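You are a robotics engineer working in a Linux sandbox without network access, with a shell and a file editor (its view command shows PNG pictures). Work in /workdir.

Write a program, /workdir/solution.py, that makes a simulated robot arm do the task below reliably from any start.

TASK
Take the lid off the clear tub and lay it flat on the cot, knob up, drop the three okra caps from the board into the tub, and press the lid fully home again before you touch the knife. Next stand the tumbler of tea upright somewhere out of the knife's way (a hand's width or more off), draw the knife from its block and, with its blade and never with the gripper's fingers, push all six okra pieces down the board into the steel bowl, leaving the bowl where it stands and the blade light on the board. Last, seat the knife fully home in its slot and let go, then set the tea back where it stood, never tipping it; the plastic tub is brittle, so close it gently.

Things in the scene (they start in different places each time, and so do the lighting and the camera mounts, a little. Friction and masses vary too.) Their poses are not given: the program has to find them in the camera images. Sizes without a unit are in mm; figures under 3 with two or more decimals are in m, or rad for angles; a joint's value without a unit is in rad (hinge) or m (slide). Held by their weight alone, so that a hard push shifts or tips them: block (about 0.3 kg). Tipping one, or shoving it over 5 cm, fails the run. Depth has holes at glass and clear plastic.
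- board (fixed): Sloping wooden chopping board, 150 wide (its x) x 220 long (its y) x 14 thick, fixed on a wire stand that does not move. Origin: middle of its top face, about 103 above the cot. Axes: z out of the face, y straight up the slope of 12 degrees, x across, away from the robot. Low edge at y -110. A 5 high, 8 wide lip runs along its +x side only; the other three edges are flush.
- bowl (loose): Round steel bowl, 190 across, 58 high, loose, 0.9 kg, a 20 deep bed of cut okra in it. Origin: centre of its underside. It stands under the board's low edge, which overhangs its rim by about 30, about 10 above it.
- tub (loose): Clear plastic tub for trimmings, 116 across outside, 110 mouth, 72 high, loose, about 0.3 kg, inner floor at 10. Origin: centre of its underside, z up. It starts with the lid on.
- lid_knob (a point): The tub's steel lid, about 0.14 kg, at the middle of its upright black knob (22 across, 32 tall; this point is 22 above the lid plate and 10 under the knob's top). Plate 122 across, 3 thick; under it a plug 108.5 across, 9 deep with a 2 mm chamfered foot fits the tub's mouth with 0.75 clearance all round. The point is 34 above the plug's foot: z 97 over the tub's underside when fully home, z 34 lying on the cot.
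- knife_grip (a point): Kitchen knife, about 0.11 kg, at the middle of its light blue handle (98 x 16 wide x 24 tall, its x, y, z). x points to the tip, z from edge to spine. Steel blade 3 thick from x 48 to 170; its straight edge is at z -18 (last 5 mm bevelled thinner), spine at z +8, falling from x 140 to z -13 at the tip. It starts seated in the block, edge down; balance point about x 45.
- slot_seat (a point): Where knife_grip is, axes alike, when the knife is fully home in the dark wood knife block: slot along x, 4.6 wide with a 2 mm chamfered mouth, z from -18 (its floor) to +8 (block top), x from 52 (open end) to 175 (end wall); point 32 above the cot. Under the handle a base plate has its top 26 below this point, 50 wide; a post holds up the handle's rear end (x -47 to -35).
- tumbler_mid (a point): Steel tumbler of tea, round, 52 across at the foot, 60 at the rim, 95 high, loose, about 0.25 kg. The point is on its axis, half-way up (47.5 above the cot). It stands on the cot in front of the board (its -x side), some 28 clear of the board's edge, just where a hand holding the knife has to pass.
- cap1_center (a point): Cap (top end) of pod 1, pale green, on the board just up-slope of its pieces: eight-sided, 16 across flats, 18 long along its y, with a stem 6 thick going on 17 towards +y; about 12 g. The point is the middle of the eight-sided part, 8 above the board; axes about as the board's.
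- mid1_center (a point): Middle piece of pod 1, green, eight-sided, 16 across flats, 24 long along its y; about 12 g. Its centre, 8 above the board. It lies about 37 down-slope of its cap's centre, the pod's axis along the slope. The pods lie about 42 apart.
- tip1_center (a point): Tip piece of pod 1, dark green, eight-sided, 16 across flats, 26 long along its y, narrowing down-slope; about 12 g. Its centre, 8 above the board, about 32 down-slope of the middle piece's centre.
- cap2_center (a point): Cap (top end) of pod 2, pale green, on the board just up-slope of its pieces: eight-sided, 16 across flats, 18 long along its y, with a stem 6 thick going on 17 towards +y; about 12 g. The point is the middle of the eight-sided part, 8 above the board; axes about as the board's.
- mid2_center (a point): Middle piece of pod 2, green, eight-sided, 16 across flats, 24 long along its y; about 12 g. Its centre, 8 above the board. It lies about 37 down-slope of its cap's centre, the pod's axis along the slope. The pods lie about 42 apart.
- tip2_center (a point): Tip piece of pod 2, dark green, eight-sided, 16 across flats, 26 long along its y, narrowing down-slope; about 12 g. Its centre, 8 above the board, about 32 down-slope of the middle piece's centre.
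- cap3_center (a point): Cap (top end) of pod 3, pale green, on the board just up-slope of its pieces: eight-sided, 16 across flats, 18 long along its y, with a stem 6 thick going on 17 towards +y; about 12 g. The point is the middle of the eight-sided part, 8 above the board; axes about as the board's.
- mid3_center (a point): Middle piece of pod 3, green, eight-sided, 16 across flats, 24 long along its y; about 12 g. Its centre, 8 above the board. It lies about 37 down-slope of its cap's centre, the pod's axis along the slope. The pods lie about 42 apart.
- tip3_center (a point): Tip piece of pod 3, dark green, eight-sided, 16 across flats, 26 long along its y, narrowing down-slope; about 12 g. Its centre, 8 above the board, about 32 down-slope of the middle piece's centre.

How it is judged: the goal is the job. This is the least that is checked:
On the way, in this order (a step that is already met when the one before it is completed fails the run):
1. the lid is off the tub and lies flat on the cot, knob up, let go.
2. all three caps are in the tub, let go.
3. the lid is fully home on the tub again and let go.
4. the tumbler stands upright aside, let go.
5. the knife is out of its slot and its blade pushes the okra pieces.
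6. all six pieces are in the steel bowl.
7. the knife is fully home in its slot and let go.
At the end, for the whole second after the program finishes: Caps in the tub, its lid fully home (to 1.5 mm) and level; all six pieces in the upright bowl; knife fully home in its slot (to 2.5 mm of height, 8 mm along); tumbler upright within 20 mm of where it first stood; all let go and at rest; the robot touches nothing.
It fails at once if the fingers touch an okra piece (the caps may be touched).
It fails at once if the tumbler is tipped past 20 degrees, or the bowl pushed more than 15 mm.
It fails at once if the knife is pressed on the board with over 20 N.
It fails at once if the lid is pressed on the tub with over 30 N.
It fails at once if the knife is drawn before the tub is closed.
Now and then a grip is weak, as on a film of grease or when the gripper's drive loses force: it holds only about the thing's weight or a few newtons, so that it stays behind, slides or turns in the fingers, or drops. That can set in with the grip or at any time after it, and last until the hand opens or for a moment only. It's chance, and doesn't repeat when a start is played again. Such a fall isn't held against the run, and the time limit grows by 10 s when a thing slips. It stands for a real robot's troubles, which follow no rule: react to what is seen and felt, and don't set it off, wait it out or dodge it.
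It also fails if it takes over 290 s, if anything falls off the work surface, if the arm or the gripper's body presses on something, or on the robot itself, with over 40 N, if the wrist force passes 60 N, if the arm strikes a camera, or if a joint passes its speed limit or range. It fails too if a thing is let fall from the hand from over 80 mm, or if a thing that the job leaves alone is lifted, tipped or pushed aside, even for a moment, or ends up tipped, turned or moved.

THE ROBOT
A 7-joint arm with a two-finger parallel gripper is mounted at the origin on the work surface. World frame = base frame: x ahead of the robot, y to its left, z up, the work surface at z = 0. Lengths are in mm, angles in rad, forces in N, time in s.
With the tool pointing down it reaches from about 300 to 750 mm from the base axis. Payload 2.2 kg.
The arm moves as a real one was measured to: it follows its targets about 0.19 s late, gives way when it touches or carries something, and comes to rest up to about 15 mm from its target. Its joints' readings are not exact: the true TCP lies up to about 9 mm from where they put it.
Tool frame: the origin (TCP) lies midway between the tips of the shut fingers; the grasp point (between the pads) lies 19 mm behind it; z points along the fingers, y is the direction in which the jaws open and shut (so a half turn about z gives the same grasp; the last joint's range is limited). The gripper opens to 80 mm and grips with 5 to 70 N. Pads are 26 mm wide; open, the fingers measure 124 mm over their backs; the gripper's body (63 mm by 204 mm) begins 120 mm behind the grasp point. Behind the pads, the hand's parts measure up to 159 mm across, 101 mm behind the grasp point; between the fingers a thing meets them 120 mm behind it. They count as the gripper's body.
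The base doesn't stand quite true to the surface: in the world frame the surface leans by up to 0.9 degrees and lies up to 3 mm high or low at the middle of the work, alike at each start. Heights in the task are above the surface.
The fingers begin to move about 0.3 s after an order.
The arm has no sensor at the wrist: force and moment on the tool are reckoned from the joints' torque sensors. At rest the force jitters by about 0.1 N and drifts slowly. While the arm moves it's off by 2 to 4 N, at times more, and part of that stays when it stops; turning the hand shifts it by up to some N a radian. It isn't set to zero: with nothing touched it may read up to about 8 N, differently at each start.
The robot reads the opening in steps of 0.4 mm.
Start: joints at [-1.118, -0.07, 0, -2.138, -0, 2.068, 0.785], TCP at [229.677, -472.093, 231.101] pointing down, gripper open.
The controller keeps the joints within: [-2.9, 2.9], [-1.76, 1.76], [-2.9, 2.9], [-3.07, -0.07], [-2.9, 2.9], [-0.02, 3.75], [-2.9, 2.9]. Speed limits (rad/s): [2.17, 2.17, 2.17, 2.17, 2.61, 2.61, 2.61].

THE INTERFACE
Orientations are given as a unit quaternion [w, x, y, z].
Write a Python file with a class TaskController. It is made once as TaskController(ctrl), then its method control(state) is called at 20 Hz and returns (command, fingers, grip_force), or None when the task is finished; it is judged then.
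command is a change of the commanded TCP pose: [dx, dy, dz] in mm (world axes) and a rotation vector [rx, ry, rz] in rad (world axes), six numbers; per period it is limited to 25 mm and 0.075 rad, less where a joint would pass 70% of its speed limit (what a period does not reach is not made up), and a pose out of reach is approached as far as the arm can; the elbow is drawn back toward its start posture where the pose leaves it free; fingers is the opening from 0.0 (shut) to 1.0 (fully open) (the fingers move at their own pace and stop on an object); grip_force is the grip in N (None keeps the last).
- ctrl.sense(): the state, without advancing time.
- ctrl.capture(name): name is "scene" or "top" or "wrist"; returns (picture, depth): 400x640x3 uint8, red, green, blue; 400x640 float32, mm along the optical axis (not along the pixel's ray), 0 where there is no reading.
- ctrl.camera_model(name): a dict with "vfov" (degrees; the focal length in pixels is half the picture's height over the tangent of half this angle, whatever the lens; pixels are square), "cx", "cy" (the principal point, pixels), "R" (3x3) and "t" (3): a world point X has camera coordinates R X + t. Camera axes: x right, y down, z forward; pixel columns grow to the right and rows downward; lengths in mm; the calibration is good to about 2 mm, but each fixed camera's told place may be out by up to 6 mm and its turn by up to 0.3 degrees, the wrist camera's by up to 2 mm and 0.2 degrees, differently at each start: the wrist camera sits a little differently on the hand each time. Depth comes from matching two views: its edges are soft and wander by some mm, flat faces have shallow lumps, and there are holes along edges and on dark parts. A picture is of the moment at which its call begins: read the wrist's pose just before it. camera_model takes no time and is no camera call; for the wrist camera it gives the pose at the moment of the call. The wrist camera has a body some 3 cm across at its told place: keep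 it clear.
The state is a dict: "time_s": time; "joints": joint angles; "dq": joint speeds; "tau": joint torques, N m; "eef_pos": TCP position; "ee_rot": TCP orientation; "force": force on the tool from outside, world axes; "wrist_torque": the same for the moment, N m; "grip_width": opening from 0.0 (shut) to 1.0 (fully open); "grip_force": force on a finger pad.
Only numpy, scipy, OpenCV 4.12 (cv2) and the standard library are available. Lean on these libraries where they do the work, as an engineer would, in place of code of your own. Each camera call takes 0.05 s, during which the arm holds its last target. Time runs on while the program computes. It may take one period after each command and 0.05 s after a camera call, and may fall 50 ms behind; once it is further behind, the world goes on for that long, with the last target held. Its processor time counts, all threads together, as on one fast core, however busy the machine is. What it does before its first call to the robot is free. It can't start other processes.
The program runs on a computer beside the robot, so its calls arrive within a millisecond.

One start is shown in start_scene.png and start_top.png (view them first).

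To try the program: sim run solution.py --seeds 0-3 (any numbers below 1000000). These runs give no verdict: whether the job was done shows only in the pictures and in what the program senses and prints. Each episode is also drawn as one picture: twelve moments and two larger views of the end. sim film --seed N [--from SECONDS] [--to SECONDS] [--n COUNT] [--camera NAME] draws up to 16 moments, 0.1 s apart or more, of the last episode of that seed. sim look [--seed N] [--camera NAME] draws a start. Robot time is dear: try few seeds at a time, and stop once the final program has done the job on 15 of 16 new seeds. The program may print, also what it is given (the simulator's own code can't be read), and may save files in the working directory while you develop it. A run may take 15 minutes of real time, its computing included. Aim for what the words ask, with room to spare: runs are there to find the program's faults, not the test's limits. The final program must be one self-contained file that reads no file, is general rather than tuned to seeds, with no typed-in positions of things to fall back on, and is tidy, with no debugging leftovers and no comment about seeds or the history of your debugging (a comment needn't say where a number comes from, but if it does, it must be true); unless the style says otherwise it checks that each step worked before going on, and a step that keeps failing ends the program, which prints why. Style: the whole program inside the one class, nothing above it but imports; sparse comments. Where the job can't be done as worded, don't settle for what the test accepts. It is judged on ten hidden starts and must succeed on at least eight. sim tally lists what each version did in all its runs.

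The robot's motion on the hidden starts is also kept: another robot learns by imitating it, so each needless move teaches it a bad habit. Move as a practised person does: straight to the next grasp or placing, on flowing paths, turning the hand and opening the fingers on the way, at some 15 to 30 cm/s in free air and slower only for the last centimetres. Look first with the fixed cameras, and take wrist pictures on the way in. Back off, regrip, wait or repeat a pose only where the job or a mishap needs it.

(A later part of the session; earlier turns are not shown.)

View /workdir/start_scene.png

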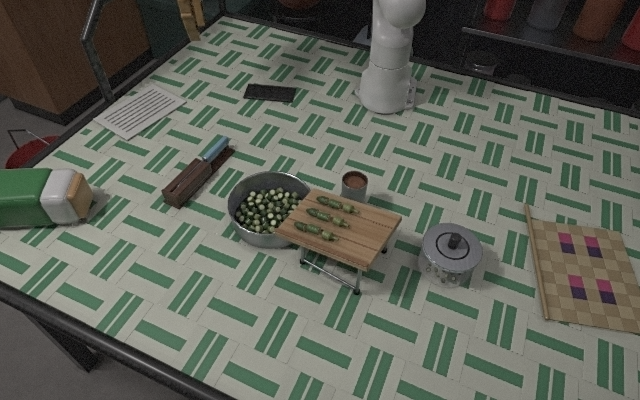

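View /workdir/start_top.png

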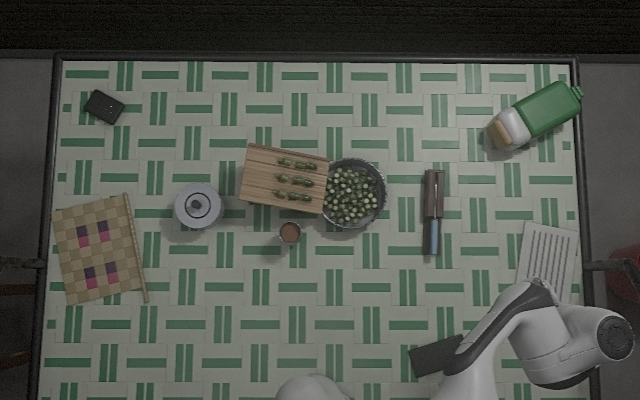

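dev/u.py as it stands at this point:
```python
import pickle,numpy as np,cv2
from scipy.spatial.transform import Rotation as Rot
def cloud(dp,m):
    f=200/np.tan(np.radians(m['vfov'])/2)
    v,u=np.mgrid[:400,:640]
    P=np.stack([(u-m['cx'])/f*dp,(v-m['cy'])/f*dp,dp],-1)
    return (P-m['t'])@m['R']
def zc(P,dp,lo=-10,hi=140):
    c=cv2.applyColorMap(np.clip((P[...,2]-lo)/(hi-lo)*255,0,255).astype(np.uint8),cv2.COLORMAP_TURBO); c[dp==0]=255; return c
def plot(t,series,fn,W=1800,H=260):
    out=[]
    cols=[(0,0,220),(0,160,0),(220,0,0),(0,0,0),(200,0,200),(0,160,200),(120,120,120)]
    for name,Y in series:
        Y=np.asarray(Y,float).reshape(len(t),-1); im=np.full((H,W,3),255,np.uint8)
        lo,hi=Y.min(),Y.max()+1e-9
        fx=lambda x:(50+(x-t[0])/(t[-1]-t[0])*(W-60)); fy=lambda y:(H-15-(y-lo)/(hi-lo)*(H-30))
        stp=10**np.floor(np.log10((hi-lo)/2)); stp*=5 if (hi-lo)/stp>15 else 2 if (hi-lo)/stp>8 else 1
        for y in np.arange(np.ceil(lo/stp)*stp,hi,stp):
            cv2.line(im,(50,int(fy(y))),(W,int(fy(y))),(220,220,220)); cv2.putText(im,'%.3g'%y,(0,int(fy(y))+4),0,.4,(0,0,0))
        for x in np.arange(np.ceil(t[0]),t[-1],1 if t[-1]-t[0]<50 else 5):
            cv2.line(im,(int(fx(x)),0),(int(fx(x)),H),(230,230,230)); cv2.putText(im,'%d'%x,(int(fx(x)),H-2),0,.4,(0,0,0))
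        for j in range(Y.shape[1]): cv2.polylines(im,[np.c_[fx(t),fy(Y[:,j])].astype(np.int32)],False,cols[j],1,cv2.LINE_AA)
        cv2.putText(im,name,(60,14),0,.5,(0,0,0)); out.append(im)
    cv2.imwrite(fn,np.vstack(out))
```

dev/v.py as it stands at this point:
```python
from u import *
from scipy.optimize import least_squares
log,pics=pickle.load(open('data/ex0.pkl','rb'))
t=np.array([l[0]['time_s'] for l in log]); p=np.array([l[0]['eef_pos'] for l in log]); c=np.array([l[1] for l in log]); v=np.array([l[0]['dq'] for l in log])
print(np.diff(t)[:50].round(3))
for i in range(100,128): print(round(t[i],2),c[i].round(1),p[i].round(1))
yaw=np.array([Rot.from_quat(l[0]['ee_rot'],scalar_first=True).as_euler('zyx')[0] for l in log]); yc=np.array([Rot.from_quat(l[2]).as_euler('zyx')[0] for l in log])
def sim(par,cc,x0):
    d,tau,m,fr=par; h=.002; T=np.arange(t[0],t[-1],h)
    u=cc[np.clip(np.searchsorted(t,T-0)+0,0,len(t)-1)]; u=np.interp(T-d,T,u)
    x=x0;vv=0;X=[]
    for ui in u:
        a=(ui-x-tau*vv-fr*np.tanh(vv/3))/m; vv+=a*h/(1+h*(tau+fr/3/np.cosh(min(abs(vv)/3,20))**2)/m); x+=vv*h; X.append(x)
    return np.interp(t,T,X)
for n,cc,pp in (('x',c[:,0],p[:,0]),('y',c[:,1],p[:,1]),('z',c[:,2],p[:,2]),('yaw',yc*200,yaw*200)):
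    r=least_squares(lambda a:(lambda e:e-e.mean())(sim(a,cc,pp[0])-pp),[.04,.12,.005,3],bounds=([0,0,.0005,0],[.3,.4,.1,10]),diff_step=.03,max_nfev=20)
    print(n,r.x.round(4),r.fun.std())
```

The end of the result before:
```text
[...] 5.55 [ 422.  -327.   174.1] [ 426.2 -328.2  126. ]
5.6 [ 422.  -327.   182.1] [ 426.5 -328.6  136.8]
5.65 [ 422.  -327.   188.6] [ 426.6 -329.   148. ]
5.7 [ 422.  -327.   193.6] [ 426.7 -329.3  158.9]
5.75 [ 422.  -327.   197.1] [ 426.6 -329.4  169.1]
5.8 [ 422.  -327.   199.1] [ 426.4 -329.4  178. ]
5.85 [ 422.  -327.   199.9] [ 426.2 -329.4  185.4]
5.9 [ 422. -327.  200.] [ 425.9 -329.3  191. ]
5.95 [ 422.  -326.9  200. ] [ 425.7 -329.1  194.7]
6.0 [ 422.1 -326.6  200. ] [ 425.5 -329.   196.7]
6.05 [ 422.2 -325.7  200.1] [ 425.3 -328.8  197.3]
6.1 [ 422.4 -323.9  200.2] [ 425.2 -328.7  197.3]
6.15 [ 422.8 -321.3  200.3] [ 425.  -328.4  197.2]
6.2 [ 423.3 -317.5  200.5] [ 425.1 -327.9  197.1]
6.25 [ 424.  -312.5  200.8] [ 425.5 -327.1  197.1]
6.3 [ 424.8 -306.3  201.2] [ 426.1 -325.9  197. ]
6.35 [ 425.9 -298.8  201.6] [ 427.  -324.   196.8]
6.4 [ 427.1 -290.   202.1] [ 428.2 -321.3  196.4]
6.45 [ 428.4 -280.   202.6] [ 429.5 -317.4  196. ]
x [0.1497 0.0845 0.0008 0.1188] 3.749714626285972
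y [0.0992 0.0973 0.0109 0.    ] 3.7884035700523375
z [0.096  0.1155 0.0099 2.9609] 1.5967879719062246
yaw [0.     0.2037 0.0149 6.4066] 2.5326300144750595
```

```bash
cd /workdir; cat >> dev/u.py <<'E'
DH=[(0,333,0),(0,0,-1),(0,316,1),(82.5,0,1),(-82.5,384,-1),(0,0,1),(88,0,1)]
def fk(q,L=0):
    R=np.eye(3);p=np.zeros(3);Z=[];O=[]
    for (a,d,s),qi in zip(DH,q):
        p=p+R[:,0]*a; R=R@np.array([[1,0,0],[0,1-abs(s),-s],[0,s,1-abs(s)]]); p=p+R[:,2]*d
        c,n=np.cos(qi),np.sin(qi); R=R@np.array([[c,-n,0],[n,c,0],[0,0,1]]); Z.append(R[:,2]);O.append(p)
    p=p+R[:,2]*(107+L); Z=np.array(Z)
    return p,R,np.vstack([np.cross(Z,p-np.array(O)).T,Z.T])
E
cat > dev/v.py <<'E'
from u import *
log,pics=pickle.load(open('data/ex0.pkl','rb'))
t=np.array([l[0]['time_s'] for l in log]); q=np.array([l[0]['joints'] for l in log])
for l in log[::150]:
    p,R,J=fk(l[0]['joints']); print(R.T@(l[0]['eef_pos']-p),(Rot.from_matrix(R).inv()*Rot.from_quat(l[0]['ee_rot'],scalar_first=True)).as_rotvec())
l=log[0];p,R,J=fk(q[0]);L=(R.T@(l[0]['eef_pos']-p))[2]; off=Rot.from_matrix(R).inv()*Rot.from_quat(l[0]['ee_rot'],scalar_first=True)
best=None
for k in (.01,.015,.02,.025,.03,.04,.05):
    qt=q[0].copy();Q=[]
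    for l in log:
        for it in range(2):
            p,R,J=fk(qt,L); e=np.r_[l[1]-p,(Rot.from_quat(l[2])*(Rot.from_matrix(R)*off).inv()).as_rotvec()]
            Ji=np.linalg.pinv(J); qt=qt+Ji@e+(it==0)*k*(np.eye(7)-Ji@J)@(q[0]-qt)
        Q.append(qt)
    Q=np.array(Q); Qd=np.stack([np.interp(t-.19,t,Q[:,i]) for i in range(7)],1); E=Qd-q
    print(k,E.std(0).round(4))
    if best is None or E[:,2].std()<best[0]: best=(E[:,2].std(),E,Qd)
_,E,Qd=best
V=np.gradient(Qd,t,axis=0)
plot(t,[('j%d'%(j+1),np.c_[np.clip(E[:,j]*1000,-40,40),np.clip(V[:,j]*200,-10,10)]) for j in range(7)],'pics/a.png',H=220)
E
python3 dev/v.py
```

View /workdir/pics/a.png

```text
[-4.55570958e-13 -4.59933618e-13  2.05300000e+02] [ 1.51757218e-15 -7.05800952e-16 -7.85000000e-01]
[-3.91816214e-13 -5.78793847e-13  2.05300000e+02] [ 1.59005473e-15 -4.80621077e-16 -7.85000000e-01]
[-3.38968343e-13  4.22534944e-13  2.05300000e+02] [-6.6218904e-16 -1.5095062e-15 -7.8500000e-01]
[-5.44425591e-13  5.36477199e-14  2.05300000e+02] [ 5.06432209e-16 -1.65725268e-15 -7.85000000e-01]
[-4.96838612e-13 -1.55943672e-14  2.05300000e+02] [ 4.68160531e-16 -1.62343119e-15 -7.85000000e-01]
0.01 [0.169  0.0326 0.1828 0.0158 0.0932 0.0191 0.0749]
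0.015 [0.1641 0.0315 0.1774 0.0158 0.0905 0.0189 0.073 ]
0.02 [0.1617 0.0309 0.1748 0.0158 0.0891 0.0188 0.0719]
0.025 [0.1603 0.0305 0.1734 0.0157 0.0881 0.0188 0.0712]
0.03 [0.1594 0.0302 0.1725 0.0157 0.0874 0.0187 0.0707]
0.04 [0.1584 0.0298 0.1714 0.0157 0.0865 0.0186 0.0699]
0.05 [0.1579 0.0296 0.1709 0.0157 0.0859 0.0186 0.0695]
```

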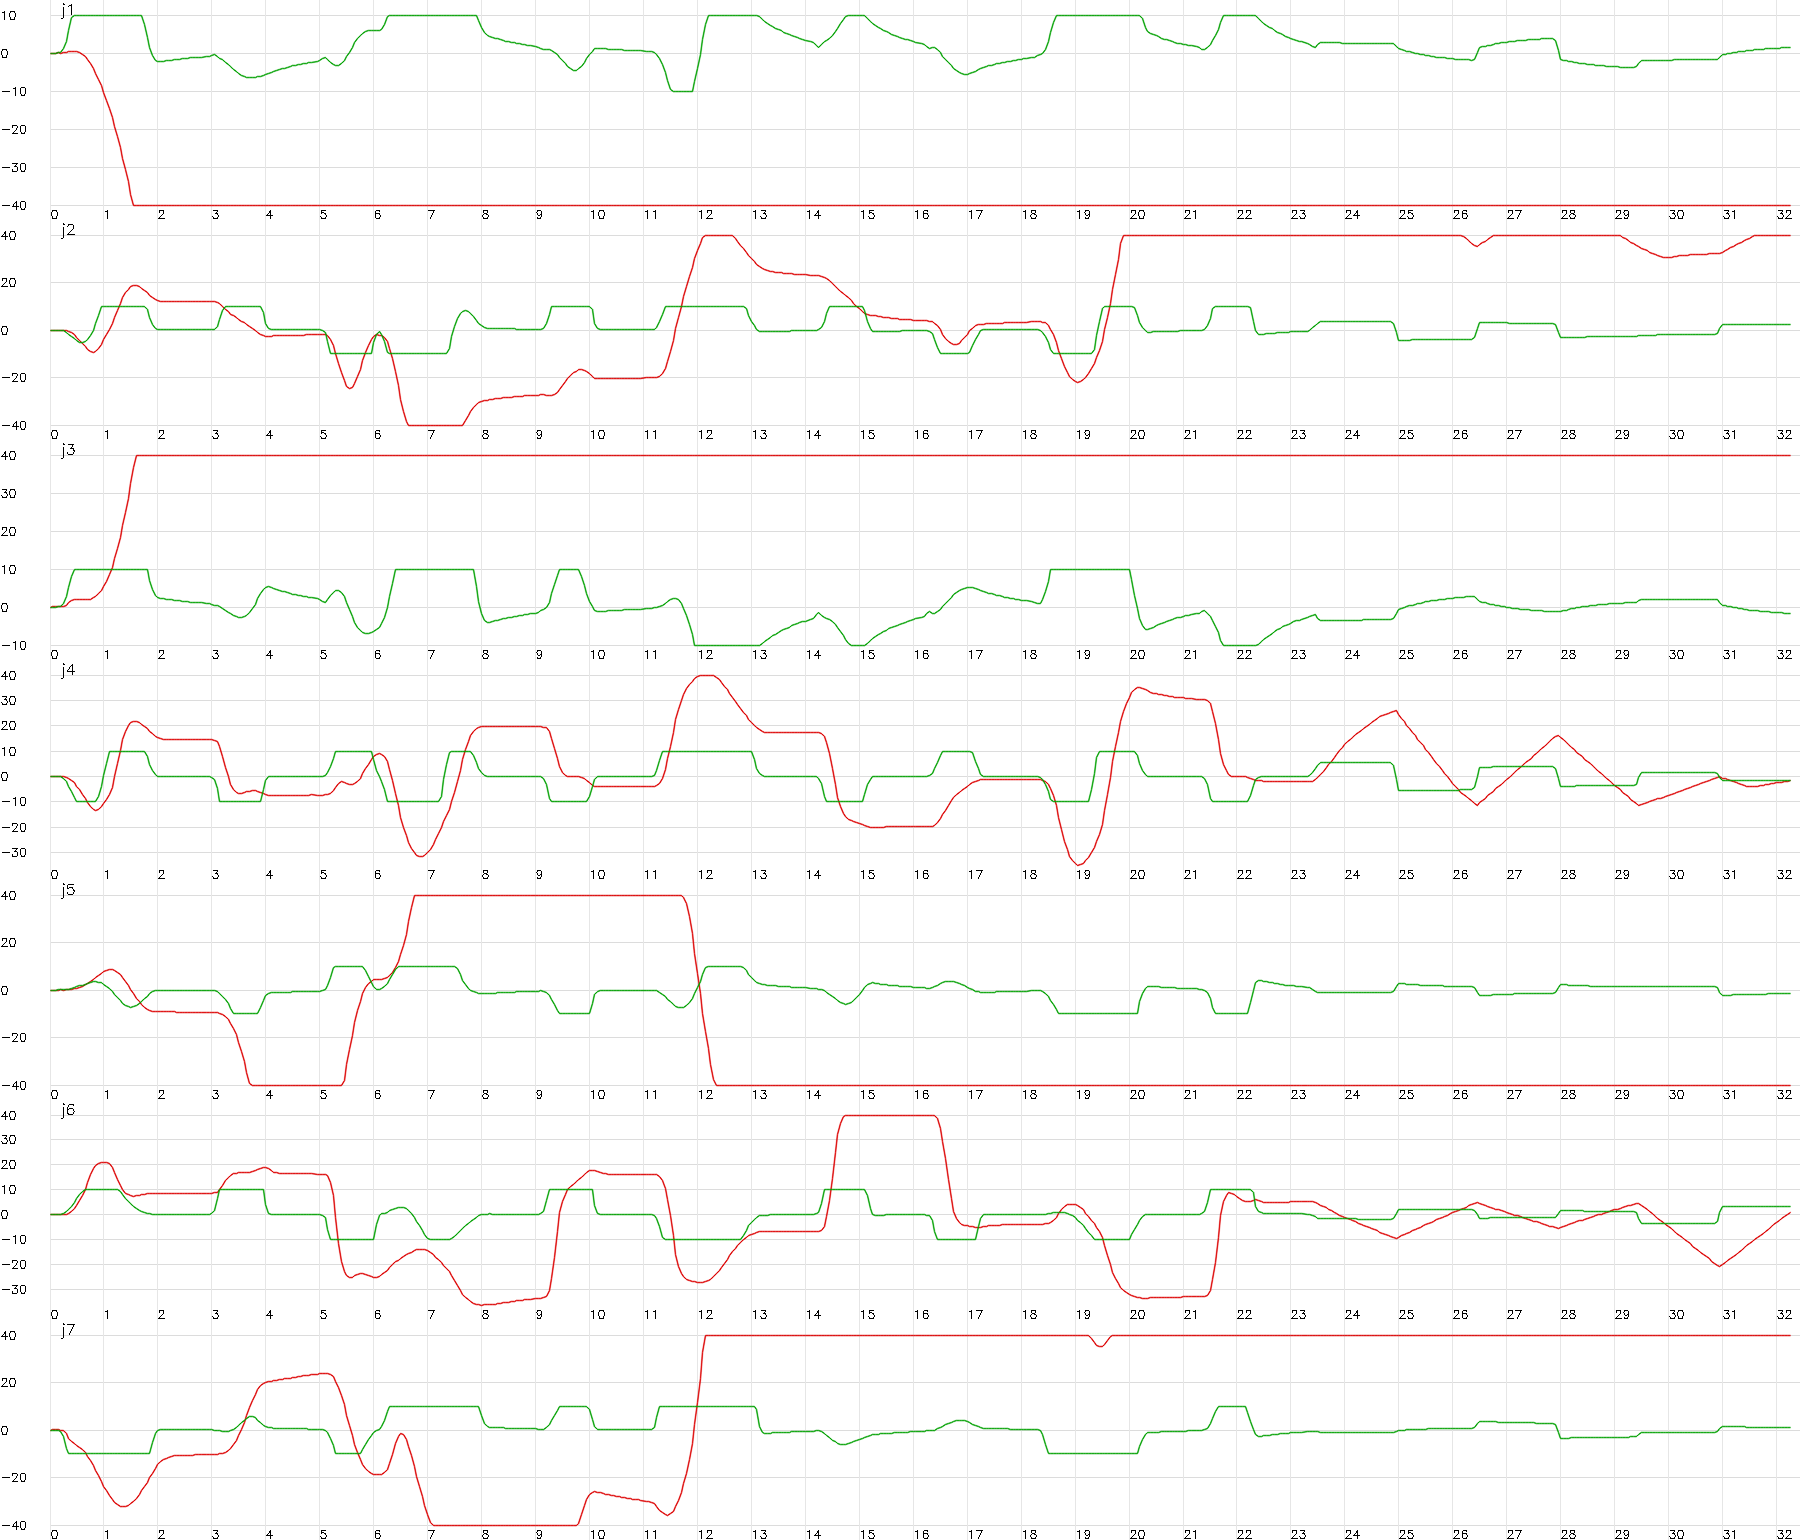

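```bash
cd /workdir; sed -i 's/@(q\[0\]-qt)/@((q[0]-qt)*np.array(W))/; s/^for k in (.01.*/for k,W in [(k,W) for W in ([0,0,1,0,0,0,0],[0,1,1,1,1,1,0]) for k in (.03,.04,.05,.06,.08,.1)]:/' dev/v.py; python3 dev/v.py | tail -12
```

View /workdir/pics/a.png

```text
0.03 [0.0168 0.0134 0.018  0.0155 0.0157 0.0181 0.0137]
0.04 [0.0123 0.0134 0.0128 0.0155 0.0179 0.0181 0.0137]
0.05 [0.0186 0.0134 0.018  0.0155 0.0196 0.0181 0.0145]
0.06 [0.0261 0.0134 0.0251 0.0155 0.021  0.0181 0.0154]
0.08 [0.0383 0.0134 0.0371 0.0155 0.0229 0.018  0.017 ]
0.1 [0.047  0.0134 0.0457 0.0155 0.0243 0.018  0.0183]
0.03 [0.0131 0.0135 0.0129 0.0155 0.0155 0.0181 0.014 ]
0.04 [0.0189 0.0134 0.0178 0.0155 0.0174 0.0181 0.0142]
0.05 [0.0291 0.0134 0.0279 0.0155 0.0191 0.0181 0.0152]
0.06 [0.0378 0.0134 0.0367 0.0155 0.0204 0.0181 0.0162]
0.08 [0.0506 0.0134 0.0497 0.0155 0.0223 0.0181 0.0179]
0.1 [0.0594 0.0134 0.0585 0.0155 0.0237 0.018  0.0191]
```

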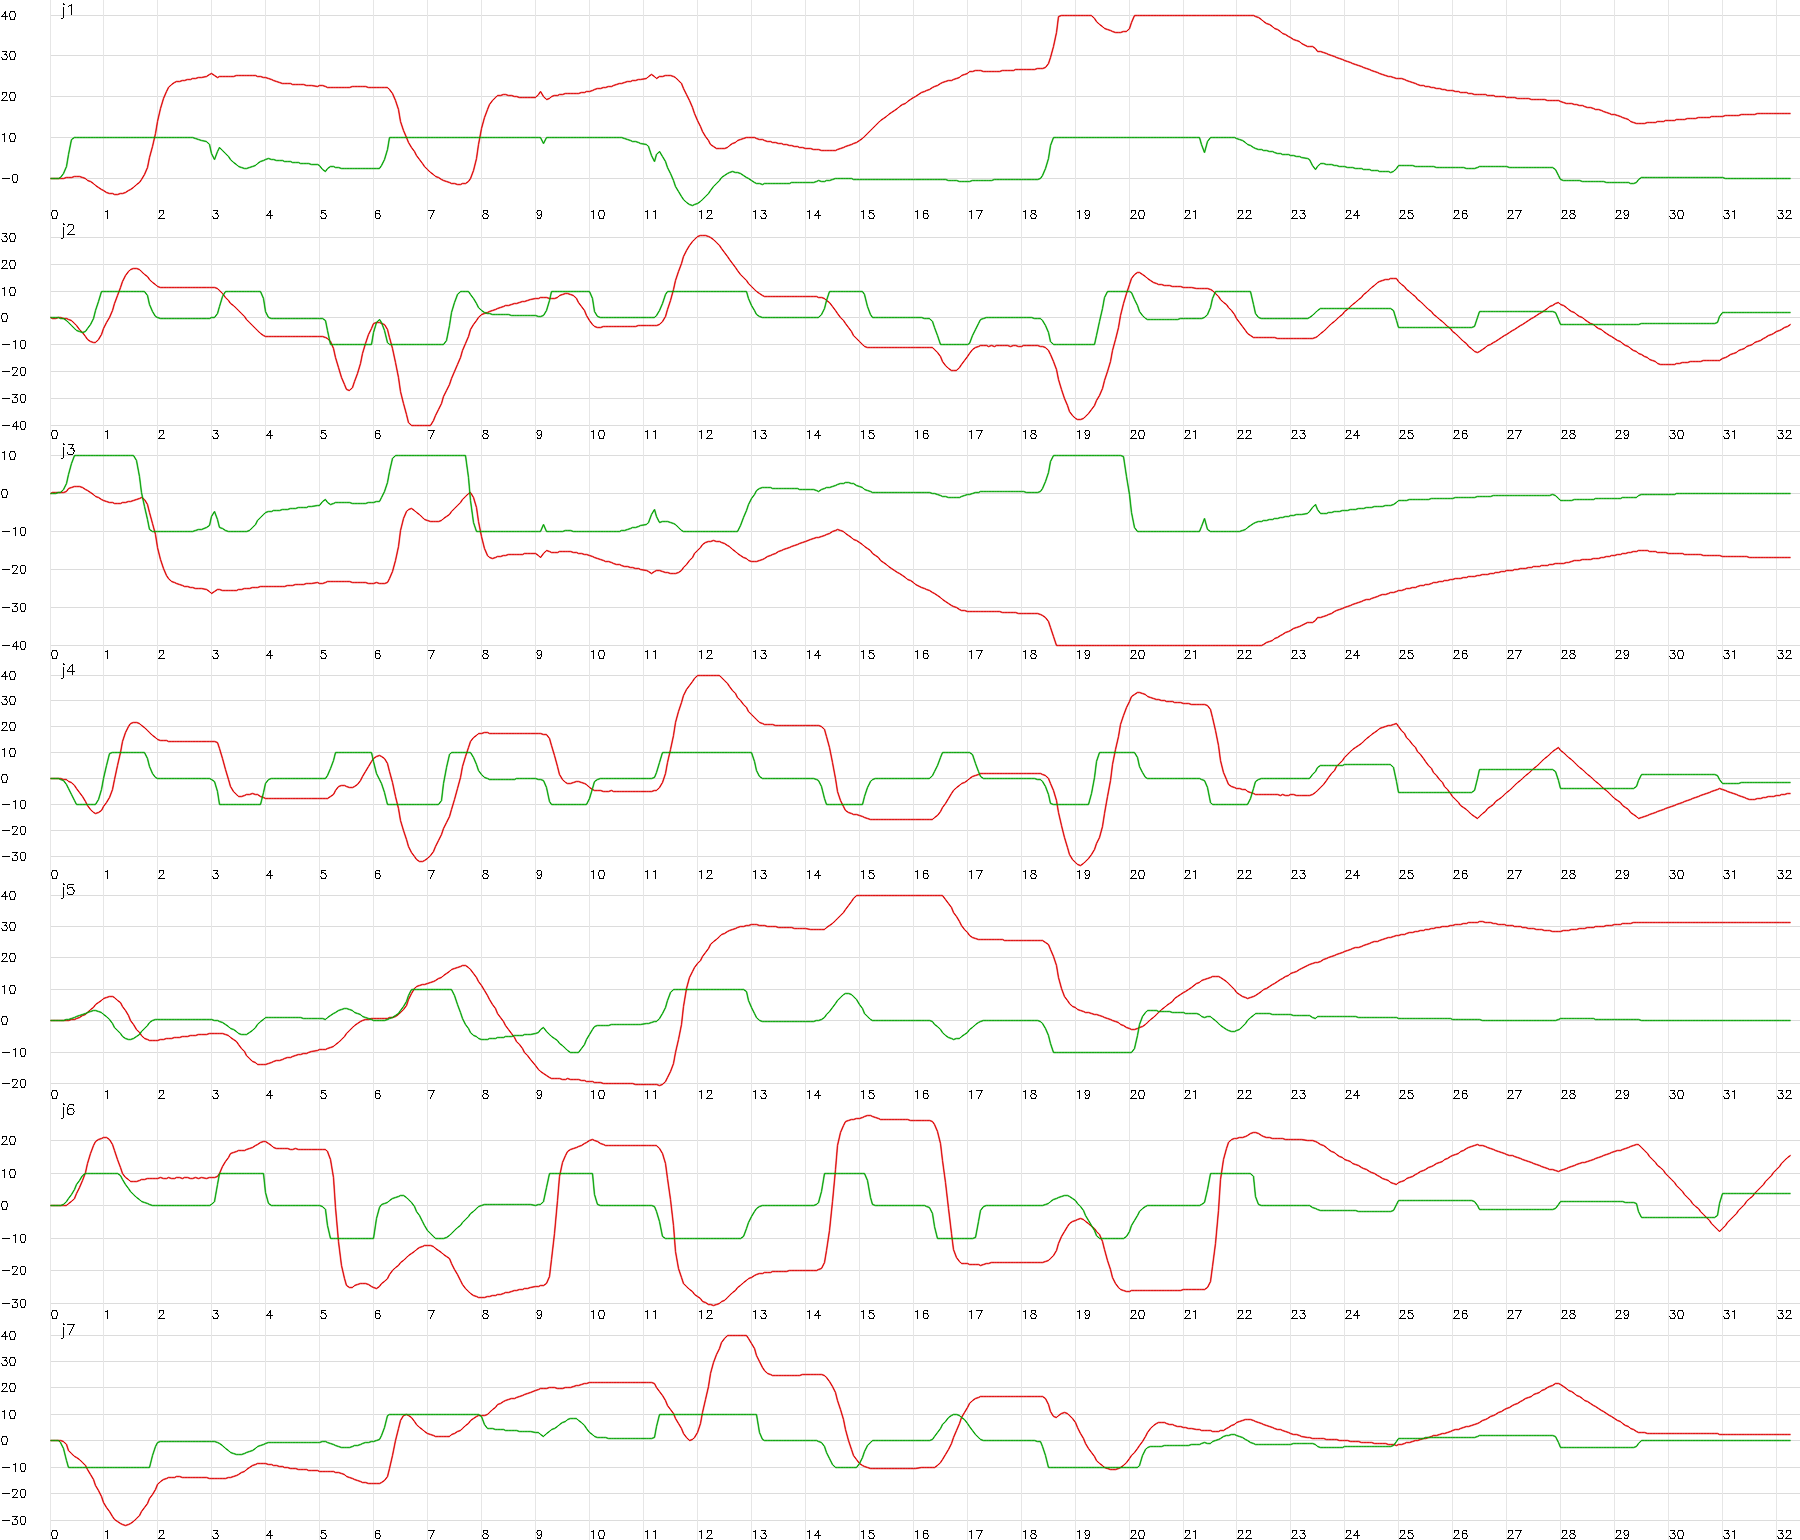

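```bash
cd /workdir; cat > dev/arm.py <<'E'
from u import *
OFF=Rot.from_rotvec([0,0,-.785]).as_matrix()
def rv(M):
    v=np.array([M[2,1]-M[1,2],M[0,2]-M[2,0],M[1,0]-M[0,1]])/2; s=np.linalg.norm(v); return v*(np.arcsin(min(s,1))/s if s>1e-9 else 1)
KQ=np.array([40,30,50,25,35,25,10.]);DQ=np.array([4,6,5,5,3,2,1.])
P0=np.array([1,750,15,1,37,2,.6,.6,.6,.6,.5,.5,.25,.04,1,.05,100.])
class Arm:
    def __init__(s,q,par):
        s.par=par;s.q=q.copy();s.qt=q.copy();s.v=np.zeros(7);s.hist=[q.copy()]*5; s.F=np.zeros(3)
    def pose(s):
        p,R,J=fk(s.q,205.3);return p,R@OFF
    def step(s,pc,Rc):
        a=s.par
        for it in range(2):
            p,R,J=fk(s.qt,205.3);Ji=np.linalg.pinv(J)
            s.qt=s.qt+Ji@np.r_[pc-p,rv(Rc@(R@OFF).T)]+(it==0)*a[13]*(np.eye(7)-Ji@J)[:,2]*(-s.qt[2])
        s.hist=s.hist[1:]+[s.qt.copy()]
        J=fk(s.q,a[16]-100)[2];J[:3]/=1000
        K=np.diag(KQ*a[0])+J.T@np.diag([a[1]]*3+[a[2]]*3)@J; D=np.diag(DQ*a[3])+J.T@np.diag([a[4]]*3+[a[5]]*3)@J
        M=a[14]*(np.diag([.5,.6,.4,.3,.1,.1,.08])+3*J[:3].T@J[:3]); h=.0125; fr=a[6:13]
        A=M+h*D+h*h*K; Ai=np.linalg.inv(A)
        for i in range(4):
            x=3+(i+1)/4-a[15]/.05; k=int(np.floor(x)); k=min(k,3); qt=s.hist[k]+(x-k)*(s.hist[k+1]-s.hist[k])
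            b=M@s.v+h*K@(qt-s.q); v=s.v.copy()
            for it in range(5):
                for j in range(7):
                    r=b[j]-A[j]@v+A[j,j]*v[j]; v[j]=np.sign(r)*max(abs(r)-h*fr[j],0)/A[j,j]
            s.v=v;s.q=s.q+h*v
if __name__=='__main__':
    from scipy.optimize import least_squares
    from multiprocessing import Pool
    log,pics=pickle.load(open('data/ex0.pkl','rb'))
    def res(x):
        A=Arm(log[0][0]['joints'],P0*np.exp(x));E=[]
        for i in range(len(log)-1):
            l=log[i+1]
            for k in range(round((l[0]['time_s']-log[i][0]['time_s'])/.05)): A.step(l[1],Rot.from_quat(l[2]).as_matrix())
            p,R=A.pose();E.append(np.r_[p-l[0]['eef_pos'],200*rv(R@Rot.from_quat(l[0]['ee_rot'],scalar_first=True).as_matrix().T),30*(A.q[2]-l[0]['joints'][2])])
        return np.r_[np.ravel(E),x*5]
    x=np.zeros(len(P0))
    with Pool(4) as pool:
      for it in range(7):
        r=pool.map(res,[x]+[x+.05*e for e in np.eye(len(x))]); J=np.array([(a-r[0])/.05 for a in r[1:]]).T
        print(r[0][:-len(x)].reshape(-1,7).std(0).round(2),(P0*np.exp(x)).round(3).tolist(),flush=True)
        x=x-np.clip(np.linalg.solve(J.T@J+300*np.eye(len(x)),J.T@r[0]),-.5,.5)
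    np.save('data/par.npy',P0*np.exp(x))
E
OMP_NUM_THREADS=1 python3 dev/arm.py
```

```text
[4.13 5.27 4.79 1.83 0.96 3.6  0.42] [1.0, 750.0, 15.0, 1.0, 37.0, 2.0, 0.6, 0.6, 0.6, 0.6, 0.5, 0.5, 0.25, 0.04, 1.0, 0.05, 100.0]
[1.4  2.15 1.71 1.04 0.78 2.4  0.43] [1.083, 454.898, 10.343, 1.4, 59.352, 1.674, 0.805, 0.469, 0.41, 0.533, 0.824, 0.724, 0.195, 0.044, 1.111, 0.056, 83.209]
[1.01 1.58 1.53 1.26 0.71 2.59 0.41] [0.831, 417.592, 9.095, 1.202, 45.596, 1.275, 0.737, 0.528, 0.496, 0.589, 0.566, 0.542, 0.188, 0.038, 1.723, 0.057, 50.95]
[0.99 1.58 1.28 1.23 0.95 2.49 0.46] [0.934, 384.273, 8.444, 1.228, 40.109, 1.221, 0.97, 0.594, 0.459, 0.608, 0.832, 0.635, 0.16, 0.044, 1.341, 0.059, 54.765]
[0.96 1.4  1.28 1.15 0.75 2.52 0.41] [1.133, 419.046, 8.445, 1.35, 36.861, 1.06, 0.865, 0.67, 0.561, 0.659, 0.74, 0.691, 0.218, 0.039, 1.288, 0.079, 49.101]
[0.98 1.67 1.2  1.32 0.91 2.49 0.47] [0.892, 339.209, 6.958, 1.074, 31.596, 0.959, 0.93, 0.6, 0.509, 0.565, 0.806, 0.572, 0.146, 0.045, 1.143, 0.07, 54.781]
[0.92 1.32 1.28 1.18 0.73 2.55 0.4 ] [1.131, 389.799, 7.131, 1.266, 31.377, 0.858, 0.775, 0.68, 0.531, 0.647, 0.729, 0.662, 0.197, 0.037, 1.151, 0.084, 49.74]
```

```bash
cd /workdir; cat > dev/tune.py <<'E'
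from arm import *
from multiprocessing import Pool
par=np.load('data/par.npy')
q0=np.array([-1.118,-.07,0,-2.138,0,2.068,.785])
def down(y,t=0): return (Rot.from_euler('x',t,degrees=True)*Rot.from_euler('z',y,degrees=True)*Rot.from_euler('x',np.pi))
def path():
    A=Arm(q0,par);p,R=A.pose();R=Rot.from_matrix(R);out=[];marks=[]
    def seg(p1,R1,v):
        nonlocal p,R
        p1=np.array(p1,float);r=(R1*R.inv()).as_rotvec();n=int(max(np.linalg.norm(p1-p)/v,np.linalg.norm(r)/1.1)*20)+1
        for i in range(1,n+1): out.append((p+(p1-p)*i/n,Rot.from_rotvec(r*i/n)*R))
        p,R=p1,R1
    for g,Rg in (([500,330,80],down(10)),([380,230,20],down(10)),([600,30,115],down(-95,12)),([500,330,50],down(-50)),([470,30,60],down(0)),([440,-330,20],down(5)),([520,20,120],down(-5,12)),([440,-330,20],down(5))):
        g=np.array(g,float)
        seg(g+[0,0,90],Rg,250);seg(g+[2,-2,35],Rg,110);marks.append(len(out)+14);seg(g+[0,0,15],Rg,45);seg(g,Rg,30)
        out+= [out[-1]]*12;marks.append(len(out)-1);out+= [out[-1]]*12;marks.append(len(out)-1)
        seg(g+[0,0,90],Rg,180)
    w=np.hanning(10)[1:-1];w/=w.sum();o=[out[0]]*7+out
    return [(w@np.array([a[0] for a in o[i:i+8]]),Rot.concatenate([a[1] for a in o[i:i+8]]).mean(w).as_matrix()) for i in range(len(out))],marks
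ref,marks=path()
FR=np.array([.8,.65,.55,.6,.75,.65,.2])
def run(a):
    kp,ki,ff,ks,eps=a
    A=Arm(q0,par);I=np.zeros(6);S=np.zeros(7);E=[];C=[];H=np.zeros(7)
    for i,(pr,Rr) in enumerate(ref):
        p,R=A.pose();pd,Rd=ref[max(i-4,0)];pe,Re=ref[max(i-5,0)]
        e=np.r_[(pd*.6+.4*pe)-p,.6*rv(Rd@R.T)+.4*rv(Re@R.T)];E.append(e)
        J=fk(A.q,205.3)[2];J[:3]/=1000;Jf=fk(A.q,0)[2];Jf[:3]/=1000
        K=np.diag(KQ)+Jf.T@np.diag([400]*3+[15]*3)@Jf;sc=np.r_[[1000.]*3,1,1,1]
        Ji=np.zeros((7,6));Ji[[0,1,3,4,5,6]]=np.linalg.inv(J[:,[0,1,3,4,5,6]])
        pl,Rl=ref[max(i-1,0)];dq=Ji@(np.r_[pr-pl,rv(Rr@Rl.T)]/sc);eq=Ji@(e/sc)
        H=np.clip(H+dq/.003*ff+ks*.05*np.clip(eq/eps,-1,1),-1,1)
        I+=ki*.05*e
        u=I+kp*e+(J@np.linalg.solve(K,FR*H))*sc*(.9 if ff or ks else 0);C.append(u)
        A.step(pr+u[:3],Rot.from_rotvec(u[3:]).as_matrix()@Rr)
    E=np.array(E);m=np.array(marks).reshape(-1,3)
    s=''
    for j in range(3):
        x=E[m[:,j]];s+=' | %.2f %.2f z%.2f r%.2f'%(np.linalg.norm(x[:,:2],axis=1).mean(),np.linalg.norm(x[:,:2],axis=1).max(),abs(x[:,2]).max(),np.degrees(abs(x[:,3:]).max()))
    return str(a)+s+' rms %.2f du %.2f'%(E[:,:3].std(),np.diff(np.array(C)[:,:3],axis=0).std())
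if __name__=='__main__':
  with Pool(4) as P:
    for r in P.map(run,[(0,0,0,0,1),(.3,2,0,0,1),(.3,3,0,0,1),(.5,4,0,0,1),(.8,5,0,0,1),(1,4,0,0,1),(.3,2,1,0,1),(.3,3,1,0,1),(.5,3,.3,0,1),(.5,3,0,3,.004),(.5,3,1,3,.004),(.5,2,1,2,.003),(.5,2,.4,2,.003),(.5,1,.4,4,.005),(.5,2,.4,4,.002),(.8,3,.4,2,.003)]):print(r)
E
OMP_NUM_THREADS=1 python3 dev/tune.py
```

```text
(0, 0, 0, 0, 1) | 4.61 5.69 z4.11 r1.29 | 4.10 5.67 z2.89 r1.06 | 4.12 5.62 z2.81 r1.06 rms 5.21 du 0.00
(0.3, 2, 0, 0, 1) | 3.12 6.01 z1.73 r0.66 | 1.44 3.41 z1.28 r0.67 | 1.18 2.66 z2.40 r0.50 rms 3.49 du 0.44
(0.3, 3, 0, 0, 1) | 2.32 4.97 z4.32 r0.61 | 0.92 1.43 z1.77 r0.39 | 0.82 1.65 z2.09 r0.34 rms 3.40 du 0.60
(0.5, 4, 0, 0, 1) | 3.56 5.86 z3.94 r0.65 | 1.09 2.85 z2.32 r0.28 | 0.93 1.75 z1.39 r0.32 rms 3.27 du 0.88
(0.8, 5, 0, 0, 1) | 5.48 7.30 z4.06 r0.87 | 2.97 6.79 z1.48 r0.37 | 2.23 3.71 z1.54 r0.64 rms 3.81 du 1.68
(1, 4, 0, 0, 1) | 6.25 10.74 z4.30 r1.21 | 4.63 9.35 z2.42 r0.59 | 2.87 7.14 z1.95 r0.69 rms 4.04 du 2.09
(0.3, 2, 1, 0, 1) | 2.03 4.42 z2.07 r0.80 | 1.03 3.46 z1.31 r0.63 | 1.15 2.51 z2.46 r0.48 rms 2.67 du 0.68
(0.3, 3, 1, 0, 1) | 1.60 2.63 z3.77 r0.38 | 0.80 1.31 z1.62 r0.34 | 1.03 1.95 z2.12 r0.38 rms 2.68 du 0.76
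(0.5, 3, 0.3, 0, 1) | 1.72 2.54 z2.48 r0.36 | 0.81 1.52 z1.63 r0.34 | 0.81 1.34 z2.15 r0.32 rms 2.56 du 0.75
(0.5, 3, 0, 3, 0.004) | 3.21 4.74 z3.76 r0.77 | 1.53 2.84 z2.55 r0.37 | 1.34 2.06 z1.18 r0.25 rms 3.10 du 0.89
(0.5, 3, 1, 3, 0.004) | 2.35 4.14 z2.52 r0.78 | 0.59 1.23 z1.52 r0.27 | 0.92 1.88 z1.18 r0.37 rms 2.57 du 0.80
(0.5, 2, 1, 2, 0.003) | 2.29 3.38 z1.52 r0.66 | 0.84 2.31 z1.26 r0.48 | 0.67 1.35 z1.31 r0.29 rms 2.48 du 0.69
(0.5, 2, 0.4, 2, 0.003) | 2.30 3.16 z1.51 r0.47 | 0.78 1.93 z1.27 r0.40 | 0.64 1.29 z1.32 r0.29 rms 2.50 du 0.65
(0.5, 1, 0.4, 4, 0.005) | 2.88 5.04 z0.89 r0.45 | 1.06 2.19 z1.21 r0.42 | 1.00 1.86 z1.04 r0.26 rms 2.52 du 0.59
(0.5, 2, 0.4, 4, 0.002) | 2.74 3.55 z1.36 r0.59 | 0.65 1.15 z1.29 r0.36 | 1.30 1.95 z0.37 r0.54 rms 2.54 du 0.69
(0.8, 3, 0.4, 2, 0.003) | 2.62 5.13 z1.68 r0.46 | 2.66 4.76 z1.48 r0.32 | 1.42 3.47 z1.14 r0.30 rms 2.61 du 1.07
```

```bash
cd /workdir; python3 - <<'E'
s=open('dev/tune.py').read()
s=s.replace("kp,ki,ff,ks,eps=a","kp,ki,ff,ks,eps,v0,dl=a").replace("pd,Rd=ref[max(i-4,0)];pe,Re=ref[max(i-5,0)]","pd,Rd=ref[max(i-int(dl),0)];pe,Re=ref[max(i-int(dl)-1,0)];fr=dl%1")
s=s.replace("(pd*.6+.4*pe)-p,.6*rv(Rd@R.T)+.4*rv(Re@R.T)]","(pd*(1-fr)+fr*pe)-p,(1-fr)*rv(Rd@R.T)+fr*rv(Re@R.T)]")
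s=s.replace("H=np.clip(H+dq/.003*ff+ks*","g=1/(1+(np.linalg.norm(pd-pe)*20/v0)**2);H=np.clip(H+dq/.003*ff+g*ks*").replace("I+=ki*.05*e","I+=ki*.05*e*g")
s=s[:s.index("    for r in P.map")]+"    for r in P.map(run,[(kp,ki,ff,ks,.003,v0,dl) for kp,ki,ff,ks in ((.4,3,0,0),(.4,3,.4,0),(.4,2.5,.4,2.5)) for v0 in (50,120,1000) for dl in (3.9,4.4)]):print(r)\n"
open('dev/tune.py','w').write(s)
E
OMP_NUM_THREADS=1 python3 dev/tune.py
```

```text
(0.4, 3, 0, 0, 0.003, 50, 3.9) | 2.29 4.04 z2.98 r0.43 | 0.92 2.30 z1.57 r0.53 | 0.91 2.12 z1.88 r0.40 rms 4.71 du 0.36
(0.4, 3, 0, 0, 0.003, 50, 4.4) | 2.07 3.63 z2.21 r0.45 | 1.04 2.50 z1.31 r0.57 | 0.82 2.12 z2.02 r0.40 rms 3.65 du 0.30
(0.4, 3, 0, 0, 0.003, 120, 3.9) | 2.89 4.89 z1.33 r0.55 | 0.73 1.21 z1.99 r0.32 | 1.04 1.93 z2.09 r0.41 rms 4.42 du 0.46
(0.4, 3, 0, 0, 0.003, 120, 4.4) | 2.41 4.09 z1.22 r0.46 | 0.74 1.94 z1.35 r0.43 | 0.99 2.07 z2.18 r0.41 rms 3.45 du 0.37
(0.4, 3, 0, 0, 0.003, 1000, 3.9) | 2.89 5.26 z4.73 r0.61 | 0.80 1.35 z2.57 r0.34 | 0.63 1.18 z2.17 r0.33 rms 4.13 du 0.78
(0.4, 3, 0, 0, 0.003, 1000, 4.4) | 2.50 4.95 z3.69 r0.55 | 0.79 1.40 z1.91 r0.33 | 0.81 1.58 z1.87 r0.35 rms 3.23 du 0.61
(0.4, 3, 0.4, 0, 0.003, 50, 3.9) | 1.92 4.08 z2.46 r0.35 | 0.87 2.12 z1.84 r0.34 | 1.08 2.00 z1.87 r0.41 rms 3.77 du 0.59
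(0.4, 3, 0.4, 0, 0.003, 50, 4.4) | 1.72 3.54 z1.68 r0.39 | 0.85 1.59 z1.24 r0.39 | 0.94 2.04 z2.17 r0.40 rms 2.66 du 0.55
(0.4, 3, 0.4, 0, 0.003, 120, 3.9) | 2.18 2.87 z1.45 r0.52 | 0.72 1.27 z1.90 r0.30 | 0.98 1.80 z2.03 r0.38 rms 3.58 du 0.65
(0.4, 3, 0.4, 0, 0.003, 120, 4.4) | 1.69 3.22 z1.40 r0.34 | 0.71 1.51 z1.29 r0.35 | 0.98 1.98 z2.26 r0.40 rms 2.58 du 0.58
(0.4, 3, 0.4, 0, 0.003, 1000, 3.9) | 1.91 2.72 z4.25 r0.40 | 0.76 1.26 z2.46 r0.37 | 0.76 1.34 z2.14 r0.31 rms 3.53 du 0.87
(0.4, 3, 0.4, 0, 0.003, 1000, 4.4) | 1.58 2.25 z3.21 r0.42 | 0.78 1.21 z1.76 r0.34 | 0.90 1.35 z2.12 r0.31 rms 2.60 du 0.72
(0.4, 2.5, 0.4, 2.5, 0.003, 50, 3.9) | 1.79 3.54 z1.65 r0.27 | 0.70 1.49 z1.74 r0.21 | 0.76 1.99 z1.14 r0.36 rms 3.72 du 0.54
(0.4, 2.5, 0.4, 2.5, 0.003, 50, 4.4) | 1.43 3.02 z1.31 r0.29 | 0.73 1.43 z1.32 r0.27 | 0.65 1.30 z1.06 r0.29 rms 2.57 du 0.49
(0.4, 2.5, 0.4, 2.5, 0.003, 120, 3.9) | 2.51 3.59 z1.34 r0.64 | 0.58 0.89 z1.83 r0.23 | 0.83 1.63 z0.84 r0.29 rms 3.59 du 0.59
(0.4, 2.5, 0.4, 2.5, 0.003, 120, 4.4) | 2.02 4.14 z1.51 r0.27 | 0.56 1.10 z1.32 r0.27 | 0.68 1.18 z1.21 r0.37 rms 2.54 du 0.52
(0.4, 2.5, 0.4, 2.5, 0.003, 1000, 3.9) | 2.42 3.60 z3.34 r0.48 | 0.61 1.32 z2.13 r0.32 | 0.96 1.56 z0.61 r0.32 rms 3.58 du 0.79
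(0.4, 2.5, 0.4, 2.5, 0.003, 1000, 4.4) | 1.93 2.80 z2.47 r0.37 | 0.55 1.16 z1.44 r0.32 | 0.74 1.12 z1.18 r0.33 rms 2.60 du 0.64
```

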